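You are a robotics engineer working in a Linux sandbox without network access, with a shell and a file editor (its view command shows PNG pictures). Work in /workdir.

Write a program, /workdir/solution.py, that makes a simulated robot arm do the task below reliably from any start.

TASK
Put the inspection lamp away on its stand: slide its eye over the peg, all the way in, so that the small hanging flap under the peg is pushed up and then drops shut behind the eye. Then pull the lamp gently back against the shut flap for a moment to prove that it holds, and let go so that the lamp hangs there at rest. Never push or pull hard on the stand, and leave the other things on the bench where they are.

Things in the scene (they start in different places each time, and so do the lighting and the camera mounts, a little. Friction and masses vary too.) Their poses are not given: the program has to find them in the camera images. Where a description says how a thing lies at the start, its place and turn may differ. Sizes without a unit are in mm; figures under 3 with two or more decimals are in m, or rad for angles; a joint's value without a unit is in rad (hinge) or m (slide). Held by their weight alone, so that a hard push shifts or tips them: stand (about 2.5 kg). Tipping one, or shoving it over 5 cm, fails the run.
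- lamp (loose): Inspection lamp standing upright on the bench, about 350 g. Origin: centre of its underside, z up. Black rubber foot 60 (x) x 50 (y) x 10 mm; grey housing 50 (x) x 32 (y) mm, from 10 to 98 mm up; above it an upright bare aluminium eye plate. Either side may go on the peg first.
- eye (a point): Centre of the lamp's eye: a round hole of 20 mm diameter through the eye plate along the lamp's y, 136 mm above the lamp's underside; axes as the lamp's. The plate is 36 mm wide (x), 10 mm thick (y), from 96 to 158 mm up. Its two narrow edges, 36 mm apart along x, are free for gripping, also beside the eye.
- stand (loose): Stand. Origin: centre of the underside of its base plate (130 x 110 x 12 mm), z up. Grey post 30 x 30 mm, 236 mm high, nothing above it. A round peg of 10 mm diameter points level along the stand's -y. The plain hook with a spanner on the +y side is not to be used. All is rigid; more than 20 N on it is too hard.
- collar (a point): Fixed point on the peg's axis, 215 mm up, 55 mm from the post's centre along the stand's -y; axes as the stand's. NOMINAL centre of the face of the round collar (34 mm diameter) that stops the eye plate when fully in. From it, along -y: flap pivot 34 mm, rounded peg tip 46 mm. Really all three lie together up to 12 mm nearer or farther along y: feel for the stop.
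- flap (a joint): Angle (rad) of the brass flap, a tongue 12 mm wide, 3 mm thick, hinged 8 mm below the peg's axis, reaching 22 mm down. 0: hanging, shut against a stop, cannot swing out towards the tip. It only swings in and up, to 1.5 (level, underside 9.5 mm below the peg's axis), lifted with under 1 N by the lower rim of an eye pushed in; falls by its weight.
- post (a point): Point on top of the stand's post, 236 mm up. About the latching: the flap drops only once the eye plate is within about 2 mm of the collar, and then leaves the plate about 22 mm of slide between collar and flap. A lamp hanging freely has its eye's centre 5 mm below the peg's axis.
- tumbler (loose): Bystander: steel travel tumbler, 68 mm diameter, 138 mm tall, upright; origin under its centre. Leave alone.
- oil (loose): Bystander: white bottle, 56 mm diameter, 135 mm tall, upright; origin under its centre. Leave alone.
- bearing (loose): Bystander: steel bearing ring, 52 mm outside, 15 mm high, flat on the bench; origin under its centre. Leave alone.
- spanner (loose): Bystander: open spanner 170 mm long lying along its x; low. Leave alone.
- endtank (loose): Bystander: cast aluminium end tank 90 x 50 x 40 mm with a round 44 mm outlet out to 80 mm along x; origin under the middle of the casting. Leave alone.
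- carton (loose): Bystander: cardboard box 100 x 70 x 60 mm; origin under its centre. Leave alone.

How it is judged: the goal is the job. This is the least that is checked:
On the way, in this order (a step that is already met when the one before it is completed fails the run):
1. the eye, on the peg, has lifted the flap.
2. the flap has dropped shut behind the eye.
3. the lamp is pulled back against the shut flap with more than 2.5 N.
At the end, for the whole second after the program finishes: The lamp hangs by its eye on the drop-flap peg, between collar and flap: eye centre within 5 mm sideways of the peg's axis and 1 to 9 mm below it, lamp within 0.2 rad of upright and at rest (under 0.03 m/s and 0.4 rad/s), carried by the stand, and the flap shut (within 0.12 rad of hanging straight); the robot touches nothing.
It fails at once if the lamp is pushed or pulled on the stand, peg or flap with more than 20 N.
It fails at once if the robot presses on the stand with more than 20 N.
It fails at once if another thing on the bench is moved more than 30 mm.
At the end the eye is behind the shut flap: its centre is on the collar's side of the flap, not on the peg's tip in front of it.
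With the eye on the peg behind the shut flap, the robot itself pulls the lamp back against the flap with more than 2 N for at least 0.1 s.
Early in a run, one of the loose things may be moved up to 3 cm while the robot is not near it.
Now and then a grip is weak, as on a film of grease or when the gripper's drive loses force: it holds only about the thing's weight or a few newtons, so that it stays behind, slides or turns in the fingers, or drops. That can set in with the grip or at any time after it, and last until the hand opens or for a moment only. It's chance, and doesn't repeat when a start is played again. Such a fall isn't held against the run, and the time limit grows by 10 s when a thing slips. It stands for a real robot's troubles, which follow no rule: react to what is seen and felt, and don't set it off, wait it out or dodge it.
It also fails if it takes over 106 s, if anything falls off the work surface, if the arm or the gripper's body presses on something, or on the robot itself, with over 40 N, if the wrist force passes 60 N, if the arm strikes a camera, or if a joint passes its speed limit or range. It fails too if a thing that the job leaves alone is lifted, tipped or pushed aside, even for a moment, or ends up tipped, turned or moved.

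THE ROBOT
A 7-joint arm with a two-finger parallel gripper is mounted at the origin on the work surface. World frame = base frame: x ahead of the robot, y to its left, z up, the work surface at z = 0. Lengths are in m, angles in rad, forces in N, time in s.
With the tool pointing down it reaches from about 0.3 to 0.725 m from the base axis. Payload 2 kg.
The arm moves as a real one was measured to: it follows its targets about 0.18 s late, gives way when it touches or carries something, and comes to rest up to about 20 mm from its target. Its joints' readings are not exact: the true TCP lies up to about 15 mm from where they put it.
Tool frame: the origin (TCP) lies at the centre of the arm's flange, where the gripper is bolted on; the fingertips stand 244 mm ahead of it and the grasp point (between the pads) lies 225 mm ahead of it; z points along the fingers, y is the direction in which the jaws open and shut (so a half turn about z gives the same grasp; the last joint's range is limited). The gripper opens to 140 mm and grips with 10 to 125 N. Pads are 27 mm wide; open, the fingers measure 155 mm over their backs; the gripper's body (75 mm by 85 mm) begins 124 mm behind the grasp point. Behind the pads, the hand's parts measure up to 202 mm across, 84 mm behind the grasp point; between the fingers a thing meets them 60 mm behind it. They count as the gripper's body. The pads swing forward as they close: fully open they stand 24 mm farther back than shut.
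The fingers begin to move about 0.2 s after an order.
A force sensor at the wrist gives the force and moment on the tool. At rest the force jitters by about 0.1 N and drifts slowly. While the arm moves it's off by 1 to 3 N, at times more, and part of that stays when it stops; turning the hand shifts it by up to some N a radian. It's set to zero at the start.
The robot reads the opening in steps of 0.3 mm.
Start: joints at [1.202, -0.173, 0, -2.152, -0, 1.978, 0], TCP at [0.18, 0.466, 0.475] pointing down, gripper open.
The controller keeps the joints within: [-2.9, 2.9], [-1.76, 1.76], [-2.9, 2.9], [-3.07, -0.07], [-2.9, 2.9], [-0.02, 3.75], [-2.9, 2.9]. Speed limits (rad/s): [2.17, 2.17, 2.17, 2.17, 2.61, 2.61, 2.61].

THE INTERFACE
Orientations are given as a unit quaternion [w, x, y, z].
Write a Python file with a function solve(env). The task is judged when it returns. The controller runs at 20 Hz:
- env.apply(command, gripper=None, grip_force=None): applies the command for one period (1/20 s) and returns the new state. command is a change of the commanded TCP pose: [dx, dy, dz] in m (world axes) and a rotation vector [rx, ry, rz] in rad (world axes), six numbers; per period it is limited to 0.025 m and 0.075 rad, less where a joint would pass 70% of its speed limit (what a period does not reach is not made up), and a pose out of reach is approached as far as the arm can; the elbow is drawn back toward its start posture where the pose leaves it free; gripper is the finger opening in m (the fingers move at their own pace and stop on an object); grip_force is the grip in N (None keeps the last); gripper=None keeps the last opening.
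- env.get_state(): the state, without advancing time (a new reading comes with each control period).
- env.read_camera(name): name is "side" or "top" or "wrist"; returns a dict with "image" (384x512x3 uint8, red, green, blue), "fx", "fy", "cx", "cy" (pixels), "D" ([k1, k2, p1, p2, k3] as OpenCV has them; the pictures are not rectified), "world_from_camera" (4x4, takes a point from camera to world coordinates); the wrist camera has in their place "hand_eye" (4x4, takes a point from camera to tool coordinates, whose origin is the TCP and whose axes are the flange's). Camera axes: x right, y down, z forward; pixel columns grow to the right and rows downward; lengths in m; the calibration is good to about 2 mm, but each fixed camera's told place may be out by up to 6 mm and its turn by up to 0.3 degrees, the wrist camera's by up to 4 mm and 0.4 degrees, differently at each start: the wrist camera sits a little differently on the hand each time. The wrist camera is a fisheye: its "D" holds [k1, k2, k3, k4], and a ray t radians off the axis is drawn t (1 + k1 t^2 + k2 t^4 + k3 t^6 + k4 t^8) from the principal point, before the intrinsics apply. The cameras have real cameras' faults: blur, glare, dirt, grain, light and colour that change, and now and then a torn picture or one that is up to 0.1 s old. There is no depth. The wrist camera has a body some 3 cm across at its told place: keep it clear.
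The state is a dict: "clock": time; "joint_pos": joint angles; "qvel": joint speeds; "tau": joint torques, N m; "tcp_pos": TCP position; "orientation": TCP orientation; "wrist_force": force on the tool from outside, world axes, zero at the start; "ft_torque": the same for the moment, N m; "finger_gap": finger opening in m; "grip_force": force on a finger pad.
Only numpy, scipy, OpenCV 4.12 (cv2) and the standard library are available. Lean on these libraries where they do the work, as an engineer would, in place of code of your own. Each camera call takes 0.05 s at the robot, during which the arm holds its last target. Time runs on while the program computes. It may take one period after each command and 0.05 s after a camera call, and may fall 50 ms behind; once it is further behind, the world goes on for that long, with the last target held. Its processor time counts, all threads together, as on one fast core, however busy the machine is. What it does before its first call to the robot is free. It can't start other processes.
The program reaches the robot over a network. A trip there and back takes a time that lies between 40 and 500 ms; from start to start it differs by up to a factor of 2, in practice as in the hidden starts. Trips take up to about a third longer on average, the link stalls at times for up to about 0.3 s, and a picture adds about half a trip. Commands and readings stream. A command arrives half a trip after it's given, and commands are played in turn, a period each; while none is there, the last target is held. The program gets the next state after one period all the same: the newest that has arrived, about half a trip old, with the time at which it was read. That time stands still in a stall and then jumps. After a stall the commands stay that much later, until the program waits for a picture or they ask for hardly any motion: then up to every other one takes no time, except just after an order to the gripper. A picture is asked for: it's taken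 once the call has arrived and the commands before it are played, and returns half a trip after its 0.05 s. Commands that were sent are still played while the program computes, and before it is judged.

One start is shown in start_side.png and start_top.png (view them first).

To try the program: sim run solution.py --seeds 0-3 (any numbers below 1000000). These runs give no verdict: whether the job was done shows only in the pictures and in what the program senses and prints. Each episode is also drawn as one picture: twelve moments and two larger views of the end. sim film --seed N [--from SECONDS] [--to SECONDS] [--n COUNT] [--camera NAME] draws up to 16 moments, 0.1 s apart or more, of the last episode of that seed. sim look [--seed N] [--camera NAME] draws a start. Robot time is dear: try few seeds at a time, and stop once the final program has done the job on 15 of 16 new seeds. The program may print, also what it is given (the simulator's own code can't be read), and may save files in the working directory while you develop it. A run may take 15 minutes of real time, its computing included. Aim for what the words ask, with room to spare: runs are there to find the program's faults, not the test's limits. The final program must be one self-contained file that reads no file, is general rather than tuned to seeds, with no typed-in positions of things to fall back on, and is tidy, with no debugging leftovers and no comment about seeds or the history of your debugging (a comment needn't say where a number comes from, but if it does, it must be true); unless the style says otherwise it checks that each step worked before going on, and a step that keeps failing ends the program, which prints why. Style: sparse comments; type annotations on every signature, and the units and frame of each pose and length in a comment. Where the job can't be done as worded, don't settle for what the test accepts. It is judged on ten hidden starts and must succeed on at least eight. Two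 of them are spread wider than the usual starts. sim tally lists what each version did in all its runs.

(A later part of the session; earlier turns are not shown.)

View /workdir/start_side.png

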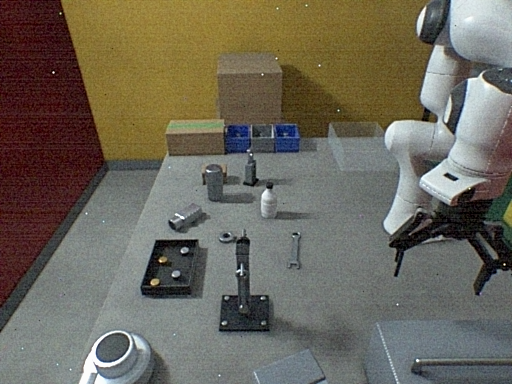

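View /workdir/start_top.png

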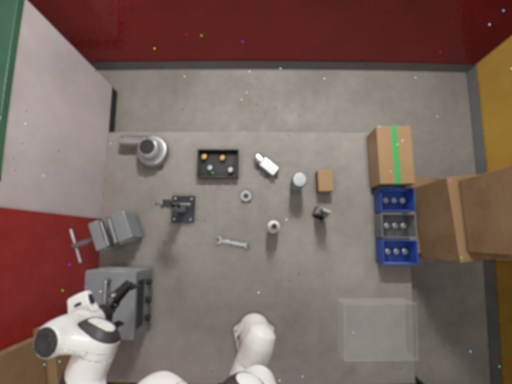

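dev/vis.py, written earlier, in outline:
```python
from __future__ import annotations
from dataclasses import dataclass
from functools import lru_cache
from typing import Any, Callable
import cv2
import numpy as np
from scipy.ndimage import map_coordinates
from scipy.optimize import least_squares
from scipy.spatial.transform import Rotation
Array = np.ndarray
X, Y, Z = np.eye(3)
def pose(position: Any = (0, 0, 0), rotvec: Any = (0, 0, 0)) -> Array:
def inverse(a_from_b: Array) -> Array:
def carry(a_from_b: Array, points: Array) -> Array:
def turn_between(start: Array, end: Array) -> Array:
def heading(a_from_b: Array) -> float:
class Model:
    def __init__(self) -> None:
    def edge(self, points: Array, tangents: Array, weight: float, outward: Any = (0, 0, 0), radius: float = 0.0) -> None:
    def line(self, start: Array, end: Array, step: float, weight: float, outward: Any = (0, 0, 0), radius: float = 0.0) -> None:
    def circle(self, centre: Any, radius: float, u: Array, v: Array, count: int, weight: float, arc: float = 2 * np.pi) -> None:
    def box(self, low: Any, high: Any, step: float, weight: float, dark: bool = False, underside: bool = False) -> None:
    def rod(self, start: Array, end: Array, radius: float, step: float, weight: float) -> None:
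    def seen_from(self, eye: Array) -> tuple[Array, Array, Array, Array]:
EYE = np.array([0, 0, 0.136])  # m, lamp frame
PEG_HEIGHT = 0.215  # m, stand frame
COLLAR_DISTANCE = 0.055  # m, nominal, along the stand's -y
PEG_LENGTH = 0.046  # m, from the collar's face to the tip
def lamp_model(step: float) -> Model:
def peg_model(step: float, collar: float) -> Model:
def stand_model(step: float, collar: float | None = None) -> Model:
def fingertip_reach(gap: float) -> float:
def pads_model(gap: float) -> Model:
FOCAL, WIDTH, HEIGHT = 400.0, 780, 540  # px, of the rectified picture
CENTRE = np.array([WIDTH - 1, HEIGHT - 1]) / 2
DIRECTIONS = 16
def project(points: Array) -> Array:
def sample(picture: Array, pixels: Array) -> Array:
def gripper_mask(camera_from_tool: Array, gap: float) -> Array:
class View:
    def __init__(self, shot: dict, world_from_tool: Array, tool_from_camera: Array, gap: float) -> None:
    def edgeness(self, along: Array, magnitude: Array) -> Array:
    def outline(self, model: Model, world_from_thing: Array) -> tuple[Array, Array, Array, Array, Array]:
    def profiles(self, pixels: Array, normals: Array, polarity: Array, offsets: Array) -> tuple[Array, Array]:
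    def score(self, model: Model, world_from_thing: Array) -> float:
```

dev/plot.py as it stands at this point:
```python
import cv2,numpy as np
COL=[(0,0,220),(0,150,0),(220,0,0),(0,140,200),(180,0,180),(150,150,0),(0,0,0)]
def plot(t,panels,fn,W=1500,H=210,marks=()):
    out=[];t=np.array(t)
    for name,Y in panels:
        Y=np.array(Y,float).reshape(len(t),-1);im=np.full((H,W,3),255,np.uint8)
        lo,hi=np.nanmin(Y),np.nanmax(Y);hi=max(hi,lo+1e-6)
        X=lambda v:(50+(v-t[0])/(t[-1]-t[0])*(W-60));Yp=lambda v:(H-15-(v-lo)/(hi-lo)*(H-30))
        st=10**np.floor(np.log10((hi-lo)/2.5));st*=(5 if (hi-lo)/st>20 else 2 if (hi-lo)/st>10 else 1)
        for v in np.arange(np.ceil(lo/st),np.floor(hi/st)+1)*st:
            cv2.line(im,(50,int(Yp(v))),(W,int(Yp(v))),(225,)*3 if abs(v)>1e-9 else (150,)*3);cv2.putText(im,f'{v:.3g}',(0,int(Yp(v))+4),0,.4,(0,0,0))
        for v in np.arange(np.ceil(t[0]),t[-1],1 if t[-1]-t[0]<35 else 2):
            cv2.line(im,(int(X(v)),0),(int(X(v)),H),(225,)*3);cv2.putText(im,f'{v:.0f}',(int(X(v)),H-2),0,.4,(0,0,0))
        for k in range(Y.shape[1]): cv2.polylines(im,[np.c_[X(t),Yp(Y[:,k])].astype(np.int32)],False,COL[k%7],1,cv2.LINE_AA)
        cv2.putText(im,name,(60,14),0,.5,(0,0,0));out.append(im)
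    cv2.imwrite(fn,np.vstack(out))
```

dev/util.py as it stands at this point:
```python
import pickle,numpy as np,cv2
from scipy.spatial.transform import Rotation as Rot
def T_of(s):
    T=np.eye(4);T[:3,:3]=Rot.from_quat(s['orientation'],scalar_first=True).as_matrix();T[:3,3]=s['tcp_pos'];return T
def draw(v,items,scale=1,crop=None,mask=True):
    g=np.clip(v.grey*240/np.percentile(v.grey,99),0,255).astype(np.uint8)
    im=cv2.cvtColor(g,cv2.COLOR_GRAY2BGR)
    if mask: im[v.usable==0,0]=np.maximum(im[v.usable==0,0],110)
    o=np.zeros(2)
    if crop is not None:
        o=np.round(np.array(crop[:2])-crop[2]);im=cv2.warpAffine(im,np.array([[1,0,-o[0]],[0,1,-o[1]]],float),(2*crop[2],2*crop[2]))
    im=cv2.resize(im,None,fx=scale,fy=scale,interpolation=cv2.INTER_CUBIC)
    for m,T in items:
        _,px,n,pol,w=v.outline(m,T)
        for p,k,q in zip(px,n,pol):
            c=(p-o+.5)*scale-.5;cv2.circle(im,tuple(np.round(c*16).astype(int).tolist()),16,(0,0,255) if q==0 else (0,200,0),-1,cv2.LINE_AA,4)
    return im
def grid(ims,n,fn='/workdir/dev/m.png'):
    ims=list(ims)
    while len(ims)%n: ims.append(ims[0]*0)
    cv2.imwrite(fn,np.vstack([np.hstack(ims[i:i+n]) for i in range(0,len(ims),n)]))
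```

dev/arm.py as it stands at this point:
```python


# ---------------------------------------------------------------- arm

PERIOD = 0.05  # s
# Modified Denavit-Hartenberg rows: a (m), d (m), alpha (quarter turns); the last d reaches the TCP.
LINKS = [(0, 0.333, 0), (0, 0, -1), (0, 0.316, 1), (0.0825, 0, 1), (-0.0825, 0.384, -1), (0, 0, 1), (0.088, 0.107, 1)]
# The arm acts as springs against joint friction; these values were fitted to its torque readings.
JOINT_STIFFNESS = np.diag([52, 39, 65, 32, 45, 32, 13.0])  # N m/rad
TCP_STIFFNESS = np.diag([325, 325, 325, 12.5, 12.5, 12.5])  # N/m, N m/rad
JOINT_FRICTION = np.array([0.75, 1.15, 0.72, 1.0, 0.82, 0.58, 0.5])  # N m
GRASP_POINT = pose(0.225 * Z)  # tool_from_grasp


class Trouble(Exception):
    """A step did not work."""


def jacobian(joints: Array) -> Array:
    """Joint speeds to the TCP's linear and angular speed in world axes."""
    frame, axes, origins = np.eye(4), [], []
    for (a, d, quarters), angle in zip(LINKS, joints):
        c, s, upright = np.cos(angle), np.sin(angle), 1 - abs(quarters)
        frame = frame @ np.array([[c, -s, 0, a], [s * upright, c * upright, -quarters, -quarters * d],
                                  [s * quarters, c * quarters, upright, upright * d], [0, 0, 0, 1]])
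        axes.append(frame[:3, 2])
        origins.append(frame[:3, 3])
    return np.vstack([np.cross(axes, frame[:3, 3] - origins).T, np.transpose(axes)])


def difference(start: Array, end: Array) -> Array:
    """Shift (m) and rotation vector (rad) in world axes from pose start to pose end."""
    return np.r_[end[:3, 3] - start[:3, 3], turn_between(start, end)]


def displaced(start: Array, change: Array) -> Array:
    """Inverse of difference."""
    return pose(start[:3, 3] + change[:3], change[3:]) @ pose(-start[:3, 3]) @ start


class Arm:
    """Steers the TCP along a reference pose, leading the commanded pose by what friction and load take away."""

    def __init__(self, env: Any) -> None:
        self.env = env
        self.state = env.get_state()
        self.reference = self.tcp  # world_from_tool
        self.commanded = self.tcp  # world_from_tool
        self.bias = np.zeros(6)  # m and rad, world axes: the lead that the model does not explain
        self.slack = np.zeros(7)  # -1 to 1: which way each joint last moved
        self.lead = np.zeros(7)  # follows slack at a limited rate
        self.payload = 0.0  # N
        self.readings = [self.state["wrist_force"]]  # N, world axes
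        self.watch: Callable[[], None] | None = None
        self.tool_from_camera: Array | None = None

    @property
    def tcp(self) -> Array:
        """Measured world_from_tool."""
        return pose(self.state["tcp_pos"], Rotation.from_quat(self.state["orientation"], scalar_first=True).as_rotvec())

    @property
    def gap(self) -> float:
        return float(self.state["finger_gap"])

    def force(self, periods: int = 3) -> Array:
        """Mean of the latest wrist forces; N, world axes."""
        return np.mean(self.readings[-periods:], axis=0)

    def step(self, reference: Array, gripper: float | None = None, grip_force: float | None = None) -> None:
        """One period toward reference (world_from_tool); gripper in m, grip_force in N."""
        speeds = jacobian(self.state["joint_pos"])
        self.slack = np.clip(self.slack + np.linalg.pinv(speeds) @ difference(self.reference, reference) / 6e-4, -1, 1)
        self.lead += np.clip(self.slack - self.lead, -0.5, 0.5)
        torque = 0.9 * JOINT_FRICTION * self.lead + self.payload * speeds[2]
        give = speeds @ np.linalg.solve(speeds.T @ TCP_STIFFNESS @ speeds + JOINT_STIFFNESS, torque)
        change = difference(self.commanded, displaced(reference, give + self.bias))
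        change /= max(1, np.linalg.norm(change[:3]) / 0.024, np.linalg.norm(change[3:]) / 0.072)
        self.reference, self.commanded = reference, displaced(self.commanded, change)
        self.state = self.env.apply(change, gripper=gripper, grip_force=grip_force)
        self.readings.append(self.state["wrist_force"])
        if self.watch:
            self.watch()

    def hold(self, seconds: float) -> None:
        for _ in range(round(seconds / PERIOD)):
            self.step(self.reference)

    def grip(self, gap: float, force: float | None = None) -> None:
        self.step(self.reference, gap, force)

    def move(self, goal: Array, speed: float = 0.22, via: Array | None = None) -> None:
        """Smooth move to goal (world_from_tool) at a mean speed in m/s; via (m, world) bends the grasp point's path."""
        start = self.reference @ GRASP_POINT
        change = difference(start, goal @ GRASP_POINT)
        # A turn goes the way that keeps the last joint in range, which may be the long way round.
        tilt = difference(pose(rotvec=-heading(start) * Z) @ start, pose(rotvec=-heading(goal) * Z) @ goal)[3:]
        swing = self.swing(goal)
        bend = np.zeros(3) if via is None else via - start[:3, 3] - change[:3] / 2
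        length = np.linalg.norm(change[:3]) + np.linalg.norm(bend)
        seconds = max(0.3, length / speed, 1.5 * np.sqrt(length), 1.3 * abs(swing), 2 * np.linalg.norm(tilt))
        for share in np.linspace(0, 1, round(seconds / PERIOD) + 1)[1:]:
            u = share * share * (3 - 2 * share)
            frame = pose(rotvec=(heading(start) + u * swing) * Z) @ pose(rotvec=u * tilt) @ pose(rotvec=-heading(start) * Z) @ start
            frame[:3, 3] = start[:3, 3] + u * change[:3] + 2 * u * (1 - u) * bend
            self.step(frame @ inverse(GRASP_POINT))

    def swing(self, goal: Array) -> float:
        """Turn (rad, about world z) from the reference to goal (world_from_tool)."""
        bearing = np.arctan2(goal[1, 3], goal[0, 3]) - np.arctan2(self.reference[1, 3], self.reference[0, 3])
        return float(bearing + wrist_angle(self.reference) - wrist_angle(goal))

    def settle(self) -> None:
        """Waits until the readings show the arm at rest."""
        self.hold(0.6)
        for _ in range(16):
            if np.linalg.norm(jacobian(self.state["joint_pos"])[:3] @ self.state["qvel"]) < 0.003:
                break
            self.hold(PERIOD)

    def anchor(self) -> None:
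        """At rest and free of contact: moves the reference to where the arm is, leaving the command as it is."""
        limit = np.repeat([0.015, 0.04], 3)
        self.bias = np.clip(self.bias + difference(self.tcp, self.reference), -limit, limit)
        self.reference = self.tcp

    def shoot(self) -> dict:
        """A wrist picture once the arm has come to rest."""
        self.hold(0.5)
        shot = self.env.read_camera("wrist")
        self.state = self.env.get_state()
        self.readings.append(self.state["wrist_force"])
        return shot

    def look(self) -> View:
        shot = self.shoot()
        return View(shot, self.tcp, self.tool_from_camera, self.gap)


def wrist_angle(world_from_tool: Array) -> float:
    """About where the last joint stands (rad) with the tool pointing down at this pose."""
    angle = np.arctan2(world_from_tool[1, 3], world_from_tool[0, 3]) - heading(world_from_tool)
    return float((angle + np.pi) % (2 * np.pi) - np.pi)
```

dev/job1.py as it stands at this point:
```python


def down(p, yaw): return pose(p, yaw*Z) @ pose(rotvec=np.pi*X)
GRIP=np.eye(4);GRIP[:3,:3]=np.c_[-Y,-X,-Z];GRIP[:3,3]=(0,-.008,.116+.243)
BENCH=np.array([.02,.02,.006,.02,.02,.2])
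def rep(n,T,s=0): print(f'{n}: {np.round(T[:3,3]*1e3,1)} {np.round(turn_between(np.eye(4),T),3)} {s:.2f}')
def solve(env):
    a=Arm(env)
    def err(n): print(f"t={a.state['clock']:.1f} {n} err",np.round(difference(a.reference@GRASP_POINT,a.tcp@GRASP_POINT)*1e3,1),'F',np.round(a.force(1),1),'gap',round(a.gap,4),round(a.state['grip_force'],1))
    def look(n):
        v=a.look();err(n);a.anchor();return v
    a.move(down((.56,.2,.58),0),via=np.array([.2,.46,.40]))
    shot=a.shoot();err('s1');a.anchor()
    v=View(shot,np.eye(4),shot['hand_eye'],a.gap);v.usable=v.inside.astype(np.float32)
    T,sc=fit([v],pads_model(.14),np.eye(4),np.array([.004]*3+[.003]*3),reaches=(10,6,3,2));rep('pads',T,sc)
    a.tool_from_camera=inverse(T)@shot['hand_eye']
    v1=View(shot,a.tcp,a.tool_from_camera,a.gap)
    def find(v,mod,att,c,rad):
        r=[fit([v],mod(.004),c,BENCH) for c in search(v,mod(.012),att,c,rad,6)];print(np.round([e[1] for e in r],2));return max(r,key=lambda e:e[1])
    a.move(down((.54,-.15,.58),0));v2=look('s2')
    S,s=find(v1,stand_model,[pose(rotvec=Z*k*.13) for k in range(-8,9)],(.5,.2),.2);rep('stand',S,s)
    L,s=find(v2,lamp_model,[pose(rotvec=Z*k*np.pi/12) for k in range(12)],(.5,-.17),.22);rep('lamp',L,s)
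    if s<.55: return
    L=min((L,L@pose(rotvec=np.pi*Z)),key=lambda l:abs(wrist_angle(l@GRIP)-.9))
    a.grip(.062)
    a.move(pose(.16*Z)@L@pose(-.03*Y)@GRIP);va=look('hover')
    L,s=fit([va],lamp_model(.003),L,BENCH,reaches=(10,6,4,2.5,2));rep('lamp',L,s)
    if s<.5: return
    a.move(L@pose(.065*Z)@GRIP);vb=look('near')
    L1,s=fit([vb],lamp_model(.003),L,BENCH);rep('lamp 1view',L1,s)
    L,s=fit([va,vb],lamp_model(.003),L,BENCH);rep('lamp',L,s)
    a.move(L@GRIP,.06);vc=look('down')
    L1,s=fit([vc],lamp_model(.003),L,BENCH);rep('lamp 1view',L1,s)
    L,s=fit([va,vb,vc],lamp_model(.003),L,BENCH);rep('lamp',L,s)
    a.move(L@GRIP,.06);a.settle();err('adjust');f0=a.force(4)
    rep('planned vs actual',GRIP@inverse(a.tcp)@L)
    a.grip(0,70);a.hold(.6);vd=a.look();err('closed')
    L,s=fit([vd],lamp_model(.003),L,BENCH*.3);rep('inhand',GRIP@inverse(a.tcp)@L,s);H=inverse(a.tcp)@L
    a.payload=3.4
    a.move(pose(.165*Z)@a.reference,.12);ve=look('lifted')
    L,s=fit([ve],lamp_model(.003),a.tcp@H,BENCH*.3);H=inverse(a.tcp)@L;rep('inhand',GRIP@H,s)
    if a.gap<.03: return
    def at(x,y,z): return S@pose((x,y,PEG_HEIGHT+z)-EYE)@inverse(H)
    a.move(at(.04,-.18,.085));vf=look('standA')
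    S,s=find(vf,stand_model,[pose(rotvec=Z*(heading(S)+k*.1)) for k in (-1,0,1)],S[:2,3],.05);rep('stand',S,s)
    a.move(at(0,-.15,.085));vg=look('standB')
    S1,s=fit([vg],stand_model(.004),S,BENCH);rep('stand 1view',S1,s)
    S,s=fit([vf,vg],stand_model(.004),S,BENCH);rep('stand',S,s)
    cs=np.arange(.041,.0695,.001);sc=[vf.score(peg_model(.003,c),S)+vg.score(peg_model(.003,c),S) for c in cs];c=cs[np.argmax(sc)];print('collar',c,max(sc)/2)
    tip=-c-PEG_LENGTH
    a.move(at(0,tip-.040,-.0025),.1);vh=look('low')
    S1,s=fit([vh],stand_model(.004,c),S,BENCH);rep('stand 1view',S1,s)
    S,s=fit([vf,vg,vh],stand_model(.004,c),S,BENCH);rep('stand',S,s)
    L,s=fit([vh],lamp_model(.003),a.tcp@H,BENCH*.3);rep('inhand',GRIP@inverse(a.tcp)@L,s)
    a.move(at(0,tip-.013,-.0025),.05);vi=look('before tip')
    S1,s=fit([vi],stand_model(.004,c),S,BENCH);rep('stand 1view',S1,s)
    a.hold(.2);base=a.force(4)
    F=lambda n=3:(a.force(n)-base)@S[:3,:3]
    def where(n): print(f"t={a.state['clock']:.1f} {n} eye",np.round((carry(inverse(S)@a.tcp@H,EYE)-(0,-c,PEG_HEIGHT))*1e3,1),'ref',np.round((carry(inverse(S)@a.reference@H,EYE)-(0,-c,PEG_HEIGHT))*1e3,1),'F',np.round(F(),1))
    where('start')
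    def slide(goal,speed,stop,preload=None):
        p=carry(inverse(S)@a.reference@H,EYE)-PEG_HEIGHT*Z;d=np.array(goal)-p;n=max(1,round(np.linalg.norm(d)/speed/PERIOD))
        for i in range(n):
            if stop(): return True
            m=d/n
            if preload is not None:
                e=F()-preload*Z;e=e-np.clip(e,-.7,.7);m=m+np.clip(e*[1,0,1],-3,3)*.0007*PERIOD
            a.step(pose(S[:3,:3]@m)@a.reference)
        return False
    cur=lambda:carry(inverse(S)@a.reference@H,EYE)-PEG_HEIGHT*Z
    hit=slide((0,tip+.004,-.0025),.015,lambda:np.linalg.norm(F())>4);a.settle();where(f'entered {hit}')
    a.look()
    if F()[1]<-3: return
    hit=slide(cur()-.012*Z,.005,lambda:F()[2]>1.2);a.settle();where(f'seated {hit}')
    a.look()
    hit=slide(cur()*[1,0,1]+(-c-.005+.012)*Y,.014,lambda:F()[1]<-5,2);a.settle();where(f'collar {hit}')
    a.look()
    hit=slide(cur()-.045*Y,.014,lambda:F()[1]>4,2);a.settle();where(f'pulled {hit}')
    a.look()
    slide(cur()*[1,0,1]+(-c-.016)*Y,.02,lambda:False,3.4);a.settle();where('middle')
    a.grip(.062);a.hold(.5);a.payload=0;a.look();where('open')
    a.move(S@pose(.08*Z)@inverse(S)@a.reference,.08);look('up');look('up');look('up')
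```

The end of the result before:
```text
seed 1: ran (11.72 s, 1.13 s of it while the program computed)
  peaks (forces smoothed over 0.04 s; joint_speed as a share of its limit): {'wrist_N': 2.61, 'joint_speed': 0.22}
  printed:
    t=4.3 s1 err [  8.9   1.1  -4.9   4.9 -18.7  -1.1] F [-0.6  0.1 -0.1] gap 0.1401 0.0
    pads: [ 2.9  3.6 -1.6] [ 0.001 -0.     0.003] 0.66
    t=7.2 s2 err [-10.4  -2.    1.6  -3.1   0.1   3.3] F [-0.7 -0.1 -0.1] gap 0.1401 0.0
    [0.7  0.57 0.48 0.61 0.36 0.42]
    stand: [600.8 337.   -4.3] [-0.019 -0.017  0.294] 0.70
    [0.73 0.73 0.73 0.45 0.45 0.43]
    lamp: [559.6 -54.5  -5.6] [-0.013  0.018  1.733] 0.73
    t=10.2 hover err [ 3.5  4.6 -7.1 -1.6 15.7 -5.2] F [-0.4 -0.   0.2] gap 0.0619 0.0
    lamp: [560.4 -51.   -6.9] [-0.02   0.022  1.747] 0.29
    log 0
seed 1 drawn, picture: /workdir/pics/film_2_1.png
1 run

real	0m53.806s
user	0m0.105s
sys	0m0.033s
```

```bash
cd /workdir/dev; cat >> util.py <<'E'
def load(k):
    from vis import View
    ev=pickle.load(open(f'/workdir/dev/logs/{k}.pkl','rb'))
    cs=[e for e in ev if e[0]=='c'];he=[e[3] for e in cs if e[3] is not None][0]
    V=[View(e[1],T_of(e[2]),he,e[2]['finger_gap']) for e in cs]
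    for v,e in zip(V,cs): v.t=e[2]['clock'];v.image=e[1]['image'];v.shot=e[1]
    return ev,V
def track(ev,d=12,t0=0,t1=999,fn='/workdir/dev/m2.png'):
    from plot import plot
    A=[e for e in ev if e[0]=='a'];I=[i for i in range(d,len(A)) if t0<=A[i][3]['clock']<=t1];S=[A[i][3] for i in I];G=np.array([0,0,.225,1])
    m=np.array([(T_of(s)@G)[:3] for s in S]);r=np.array([(A[i-d][4]@G)[:3] for i in I])
    plot([s['clock'] for s in S],[('pos',1e3*np.c_[m-m[0],r-m[0]]),('err',np.clip(1e3*(m-r),-15,15)),('rot',np.clip([Rot.from_matrix(T_of(A[i][3])[:3,:3]@A[i-d][4][:3,:3].T).as_rotvec() for i in I],-.04,.04)),('F',[s['wrist_force'] for s in S]),('T',[s['ft_torque'] for s in S]),('gap,grip',[(1e3*s['finger_gap'],s['grip_force']) for s in S])],fn)
E
cat > t5.py <<'E'
from vis import *
from util import *
ev,V=load(0)
L=pose((.5604,-.051,-.0069),(-.02,.022,1.747))
grid([draw(v,[]) for v in V]+[draw(V[2],[(lamp_model(.004),L)])],2);track(ev,9)
E
python3 t5.py
```

View /workdir/dev/m.png

View /workdir/dev/m2.png

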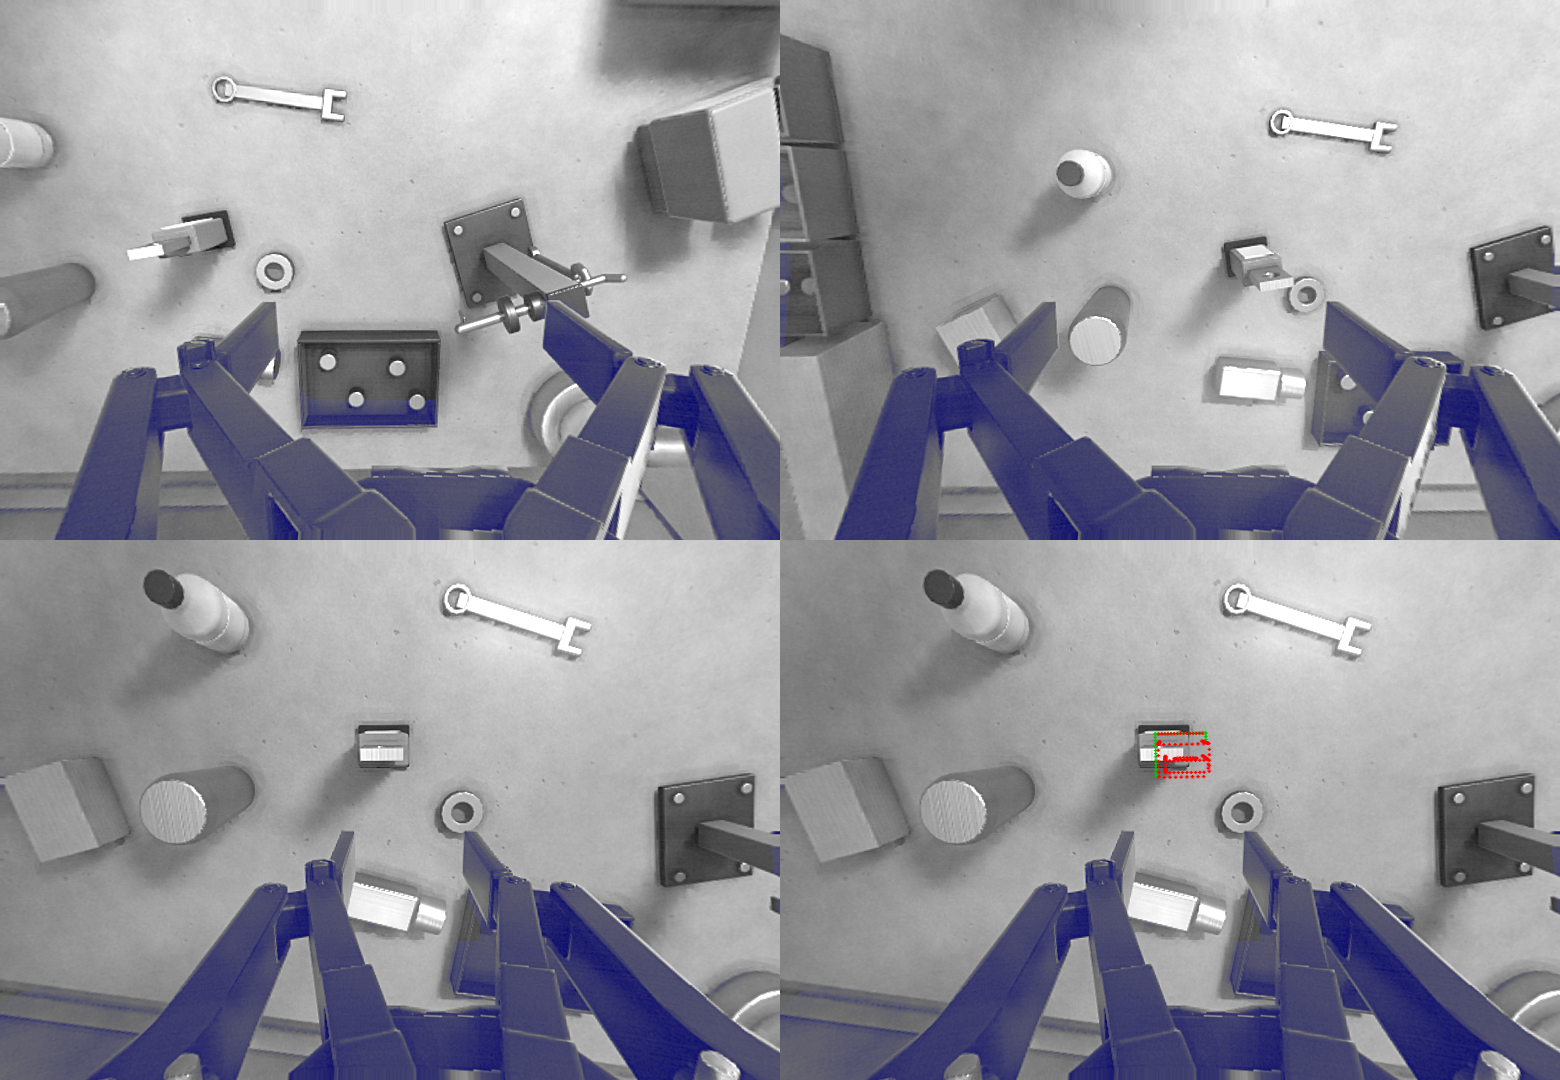

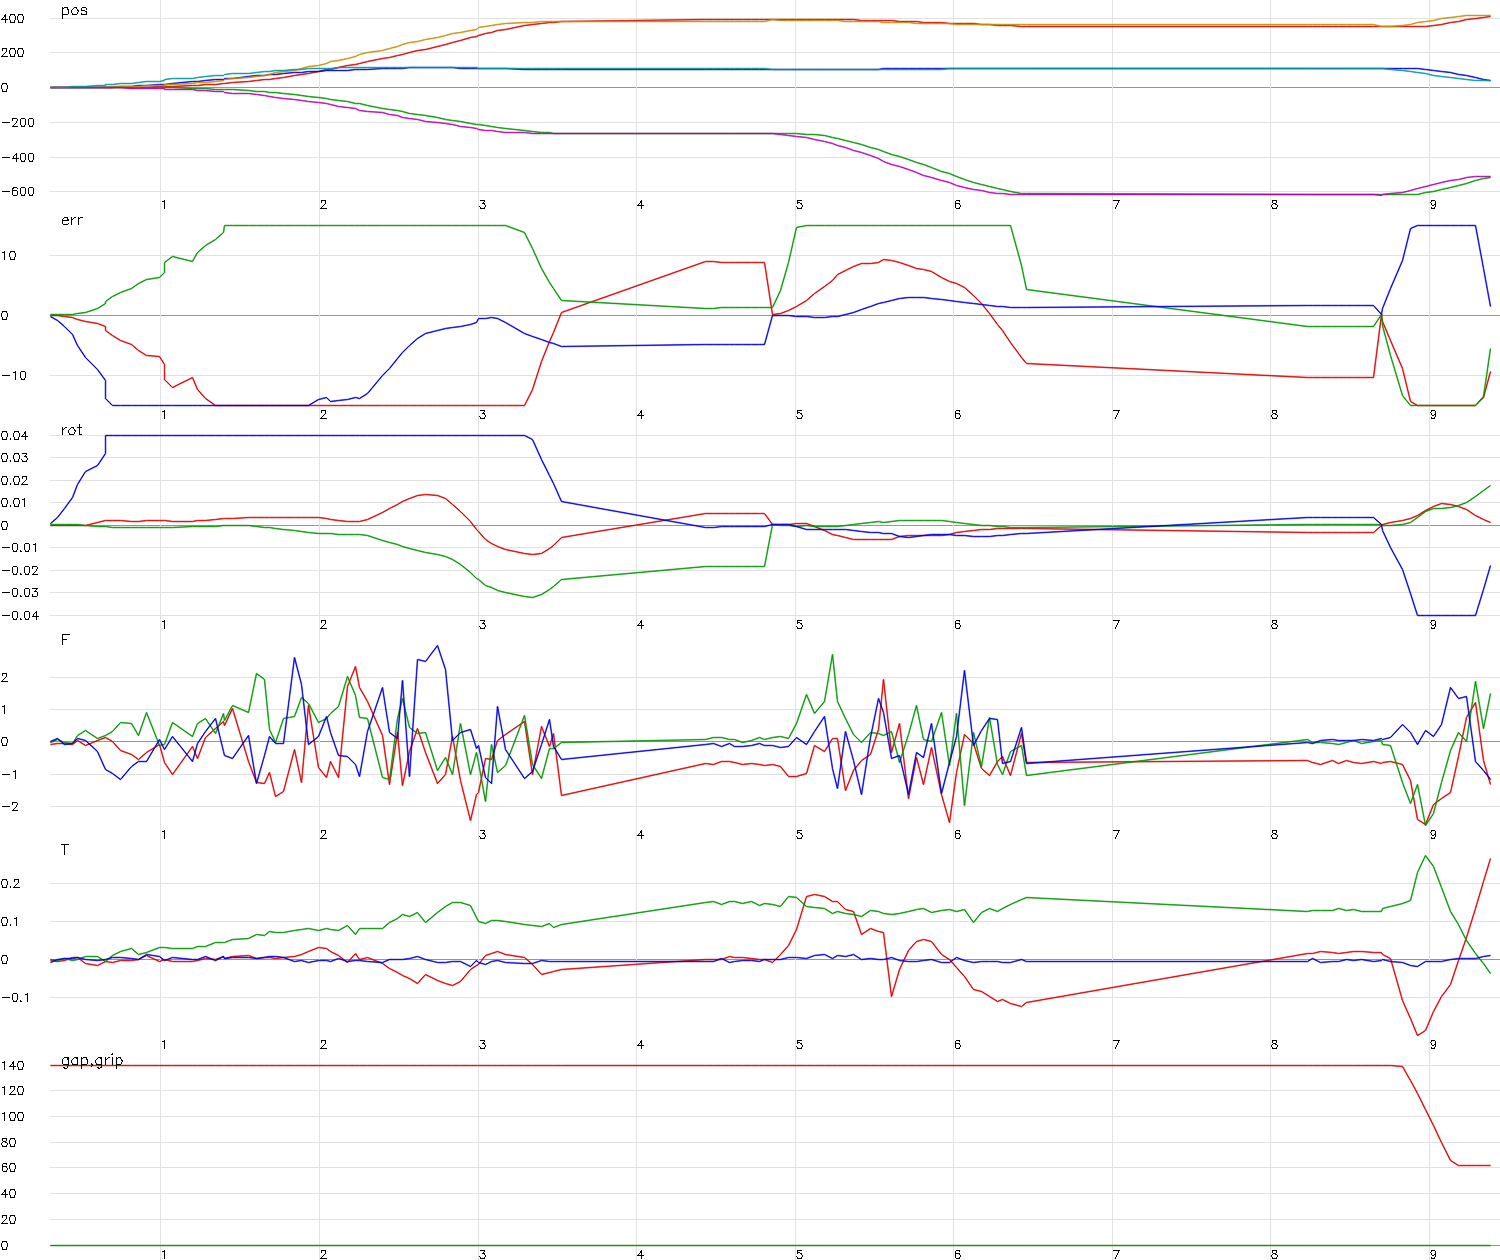

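```bash
cd /workdir/dev; python3 - <<'E'
s=open('arm.py').read()
a=s.index('    def anchor');b=s.index('    def shoot')
s=s[:a]+'''    def anchor(self, learn: float = 0.0) -> None:
        """At rest and free of contact: restarts the reference where the arm is, and learns this share of the miss."""
        limit = np.repeat([0.012, 0.03], 3)
        self.bias = np.clip(self.bias + learn * difference(self.tcp, self.reference), -limit, limit)
        self.reference = self.tcp

'''+s[b:]
open('arm.py','w').write(s)
s=open('job1.py').read()
s=s.replace("def look(n):\n        v=a.look();err(n);a.anchor();return v","def look(n,l=0):\n        v=a.look();err(n);a.anchor(l);return v")
s=s.replace("pose(-.03*Y)","pose(.03*Y)").replace("L,s=fit([va],lamp_model(.003),L,BENCH,reaches=(10,6,4,2.5,2))","L,s=find(va,lamp_model,[pose(rotvec=Z*(heading(L)+k*.15)) for k in range(-3,4)],L[:2,3],.05)")
s=s.replace("look('down')","look('down',.7)").replace("look('low')","look('low',.5)").replace("look('before tip')","look('before tip',.7)").replace("look('near')","look('near',.5)")
open('job1.py','w').write(s)
E
cat vis.py arm.py job1.py shim.py > run.py; cd ..; time sim run dev/run.py --seeds 1
```

```text
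seed 1: ran (56.86 s, 1.97 s of it while the program computed)
  peaks (forces smoothed over 0.04 s; joint_speed as a share of its limit): {'wrist_N': 4.72, 'joint_speed': 0.54}
  printed:
    t=4.3 s1 err [  8.9   1.1  -4.9   4.9 -18.7  -1.1] F [-0.6  0.1 -0.1] gap 0.1401 0.0
    pads: [ 2.9  3.6 -1.6] [ 0.001 -0.     0.003] 0.66
    t=7.1 s2 err [-5.7 -0.8 -2.7  1.6 -5.4  2.3] F [-0.5  0.1 -0. ] gap 0.1401 0.0
    [0.7  0.57 0.48 0.61 0.36 0.42]
    stand: [600.8 337.   -4.3] [-0.019 -0.017  0.294] 0.70
    [0.74 0.74 0.74 0.45 0.44 0.44]
    lamp: [560.1 -55.1  -5.4] [-0.014  0.017  1.728] 0.74
    t=10.1 hover err [ 1.4  4.5 -2.6  4.   3.5 -8.4] F [-0.2  0.  -0.1] gap 0.0619 0.0
    [0.79 0.79 0.79 0.79 0.58 0.45]
    lamp: [552.8 -71.6  -1.4] [-0.016  0.011  1.742] 0.79
    t=12.1 near err [  1.7  -2.4 -10.5  -1.6   5.6  -2.5] F [-0.4 -0.1 -0.2] gap 0.0619 0.0
    lamp 1view: [554.5 -68.9  -3. ] [-0.018  0.015  1.742] 0.77
    lamp: [553.3 -71.5   4.3] [-0.023  0.014  1.758] 0.69
    t=14.2 down err [-0.4  5.6 -0.7  4.2  1.2  0.1] F [-0.4  0.2 -0.1] gap 0.0619 0.0
    lamp 1view: [552.6 -69.3  10.1] [-0.025 -0.006  1.744] 0.67
    lamp: [554.2 -71.   -0.1] [-0.032  0.022  1.75 ] 0.66
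    t=15.3 adjust err [-1.2 -0.8  2.3  2.3 -0.7  3.8] F [-0.6  0.3 -0.2] gap 0.0619 0.0
    planned vs actual: [ 0.4 -1.2 -2.2] [ 0.001  0.002 -0.004] 0.00
    t=17.1 closed err [-1.  -0.1  2.2  1.9 -1.4  3.7] F [-1.4  0.4  3.1] gap 0.0338 69.0
    inhand: [ 2.4 -1.2 -3.7] [ 0.004 -0.004 -0.007] 0.67
    t=19.8 lifted err [  2.4   0.2   5.8   1.1 -12.    2. ] F [-0.4 -0.2 -3.7] gap 0.0338 68.6
    inhand: [ 2.4 -1.5 -4.7] [ 0.004 -0.009 -0.01 ] 0.73
    t=22.9 standA err [  1.5  -2.9   1.6 -11.9  -2.3   8.1] F [-0.6  0.8 -3.5] gap 0.0338 68.7
    [0.52 0.44 0.31 0.3  0.27 0.28]
    stand: [604.4 333.   12. ] [ 0.006 -0.003  0.304] 0.52
    t=24.6 standB err [ 0.3 -5.7  3.5 -9.9  2.7  3.4] F [-0.8  0.9 -4.1] gap 0.0338 68.7
    stand 1view: [602.2 332.7  10.1] [0.001 0.005 0.299] 0.57
    stand: [602.8 332.8  10.8] [0.004 0.003 0.307] 0.54
    collar 0.041 0.4795056850877717
    t=27.0 low err [-0.5 -1.7  2.5 -6.8  0.5  5. ] F [-0.8  0.5 -3.6] gap 0.0338 68.7
    stand 1view: [602.7 336.2  12.9] [0.027 0.004 0.32 ] 0.48
    stand: [601.3 335.1   1.4] [0.005 0.001 0.314] 0.53
    inhand: [ 2.6 -1.8 -5.9] [ 0.005 -0.009 -0.009] 0.71
    t=28.9 before tip err [-1.8  0.   1.2 -5.1  0.9  2.9] F [-0.8  0.5 -3.7] gap 0.0338 68.7
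    stand 1view: [601.3 337.9  -0.1] [0.018 0.002 0.309] 0.49
    t=29.1 start eye [ -1.7 -58.4  -1.3] ref [ -1.7 -58.4  -1.3] F [0. 0. 0.]
    t=31.0 entered False eye [ -1.9 -42.6  -2.5] ref [  0.  -42.   -2.5] F [-0.1 -0.   0. ]
    t=35.2 seated True eye [  0.  -43.9  -9. ] ref [  0.  -42.  -13.7] F [-1.1 -0.1  3.3]
    t=40.6 collar False eye [ 0.9 -5.7 -8.7] ref [  0.4   7.  -13.1] F [-0.1 -3.6  2.3]
    t=45.8 pulled False eye [  2.1 -38.6  -8.7] ref [  0.4 -38.  -13.1] F [-0.3  0.9  1.9]
    t=48.9 middle eye [  1.1 -24.3  -8.7] ref [  0.4 -16.  -13.5] F [ 0.3 -2.   2.7]
    t=50.7 open eye [  0.7 -19.5 -14. ] ref [  0.4 -16.  -13.5] F [-0.2  0.   4. ]
    t=52.9 up err [-0.6 -4.1  3.5 -8.4 -8.4  1. ] F [-0.8  0.6  0.1] gap 0.0619 0.0
    t=54.1 up err [-0. -0. -0. -0.  0. -0.] F [-0.9  0.6  0.2] gap 0.0619 0.0
    t=55.4 up err [ 0.  0. -0.  0. -0.  0.] F [-0.8  0.6  0.2] gap 0.0619 0.0
    log 1
seed 1 drawn, picture: /workdir/pics/film_3_1.png
1 run

real	3m36.662s
user	0m0.083s
sys	0m0.026s
```

```bash
cd /workdir/dev; cat > t5.py <<'E'
from vis import *
from util import *
ev,V=load(1)
grid([draw(v,[],1.25,(390,230,200),False) for v in V[3:15]],3);track(ev,12,26)
E
python3 t5.py
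```

View /workdir/dev/m.png

View /workdir/dev/m2.png

View /workdir/pics/film_3_1.png

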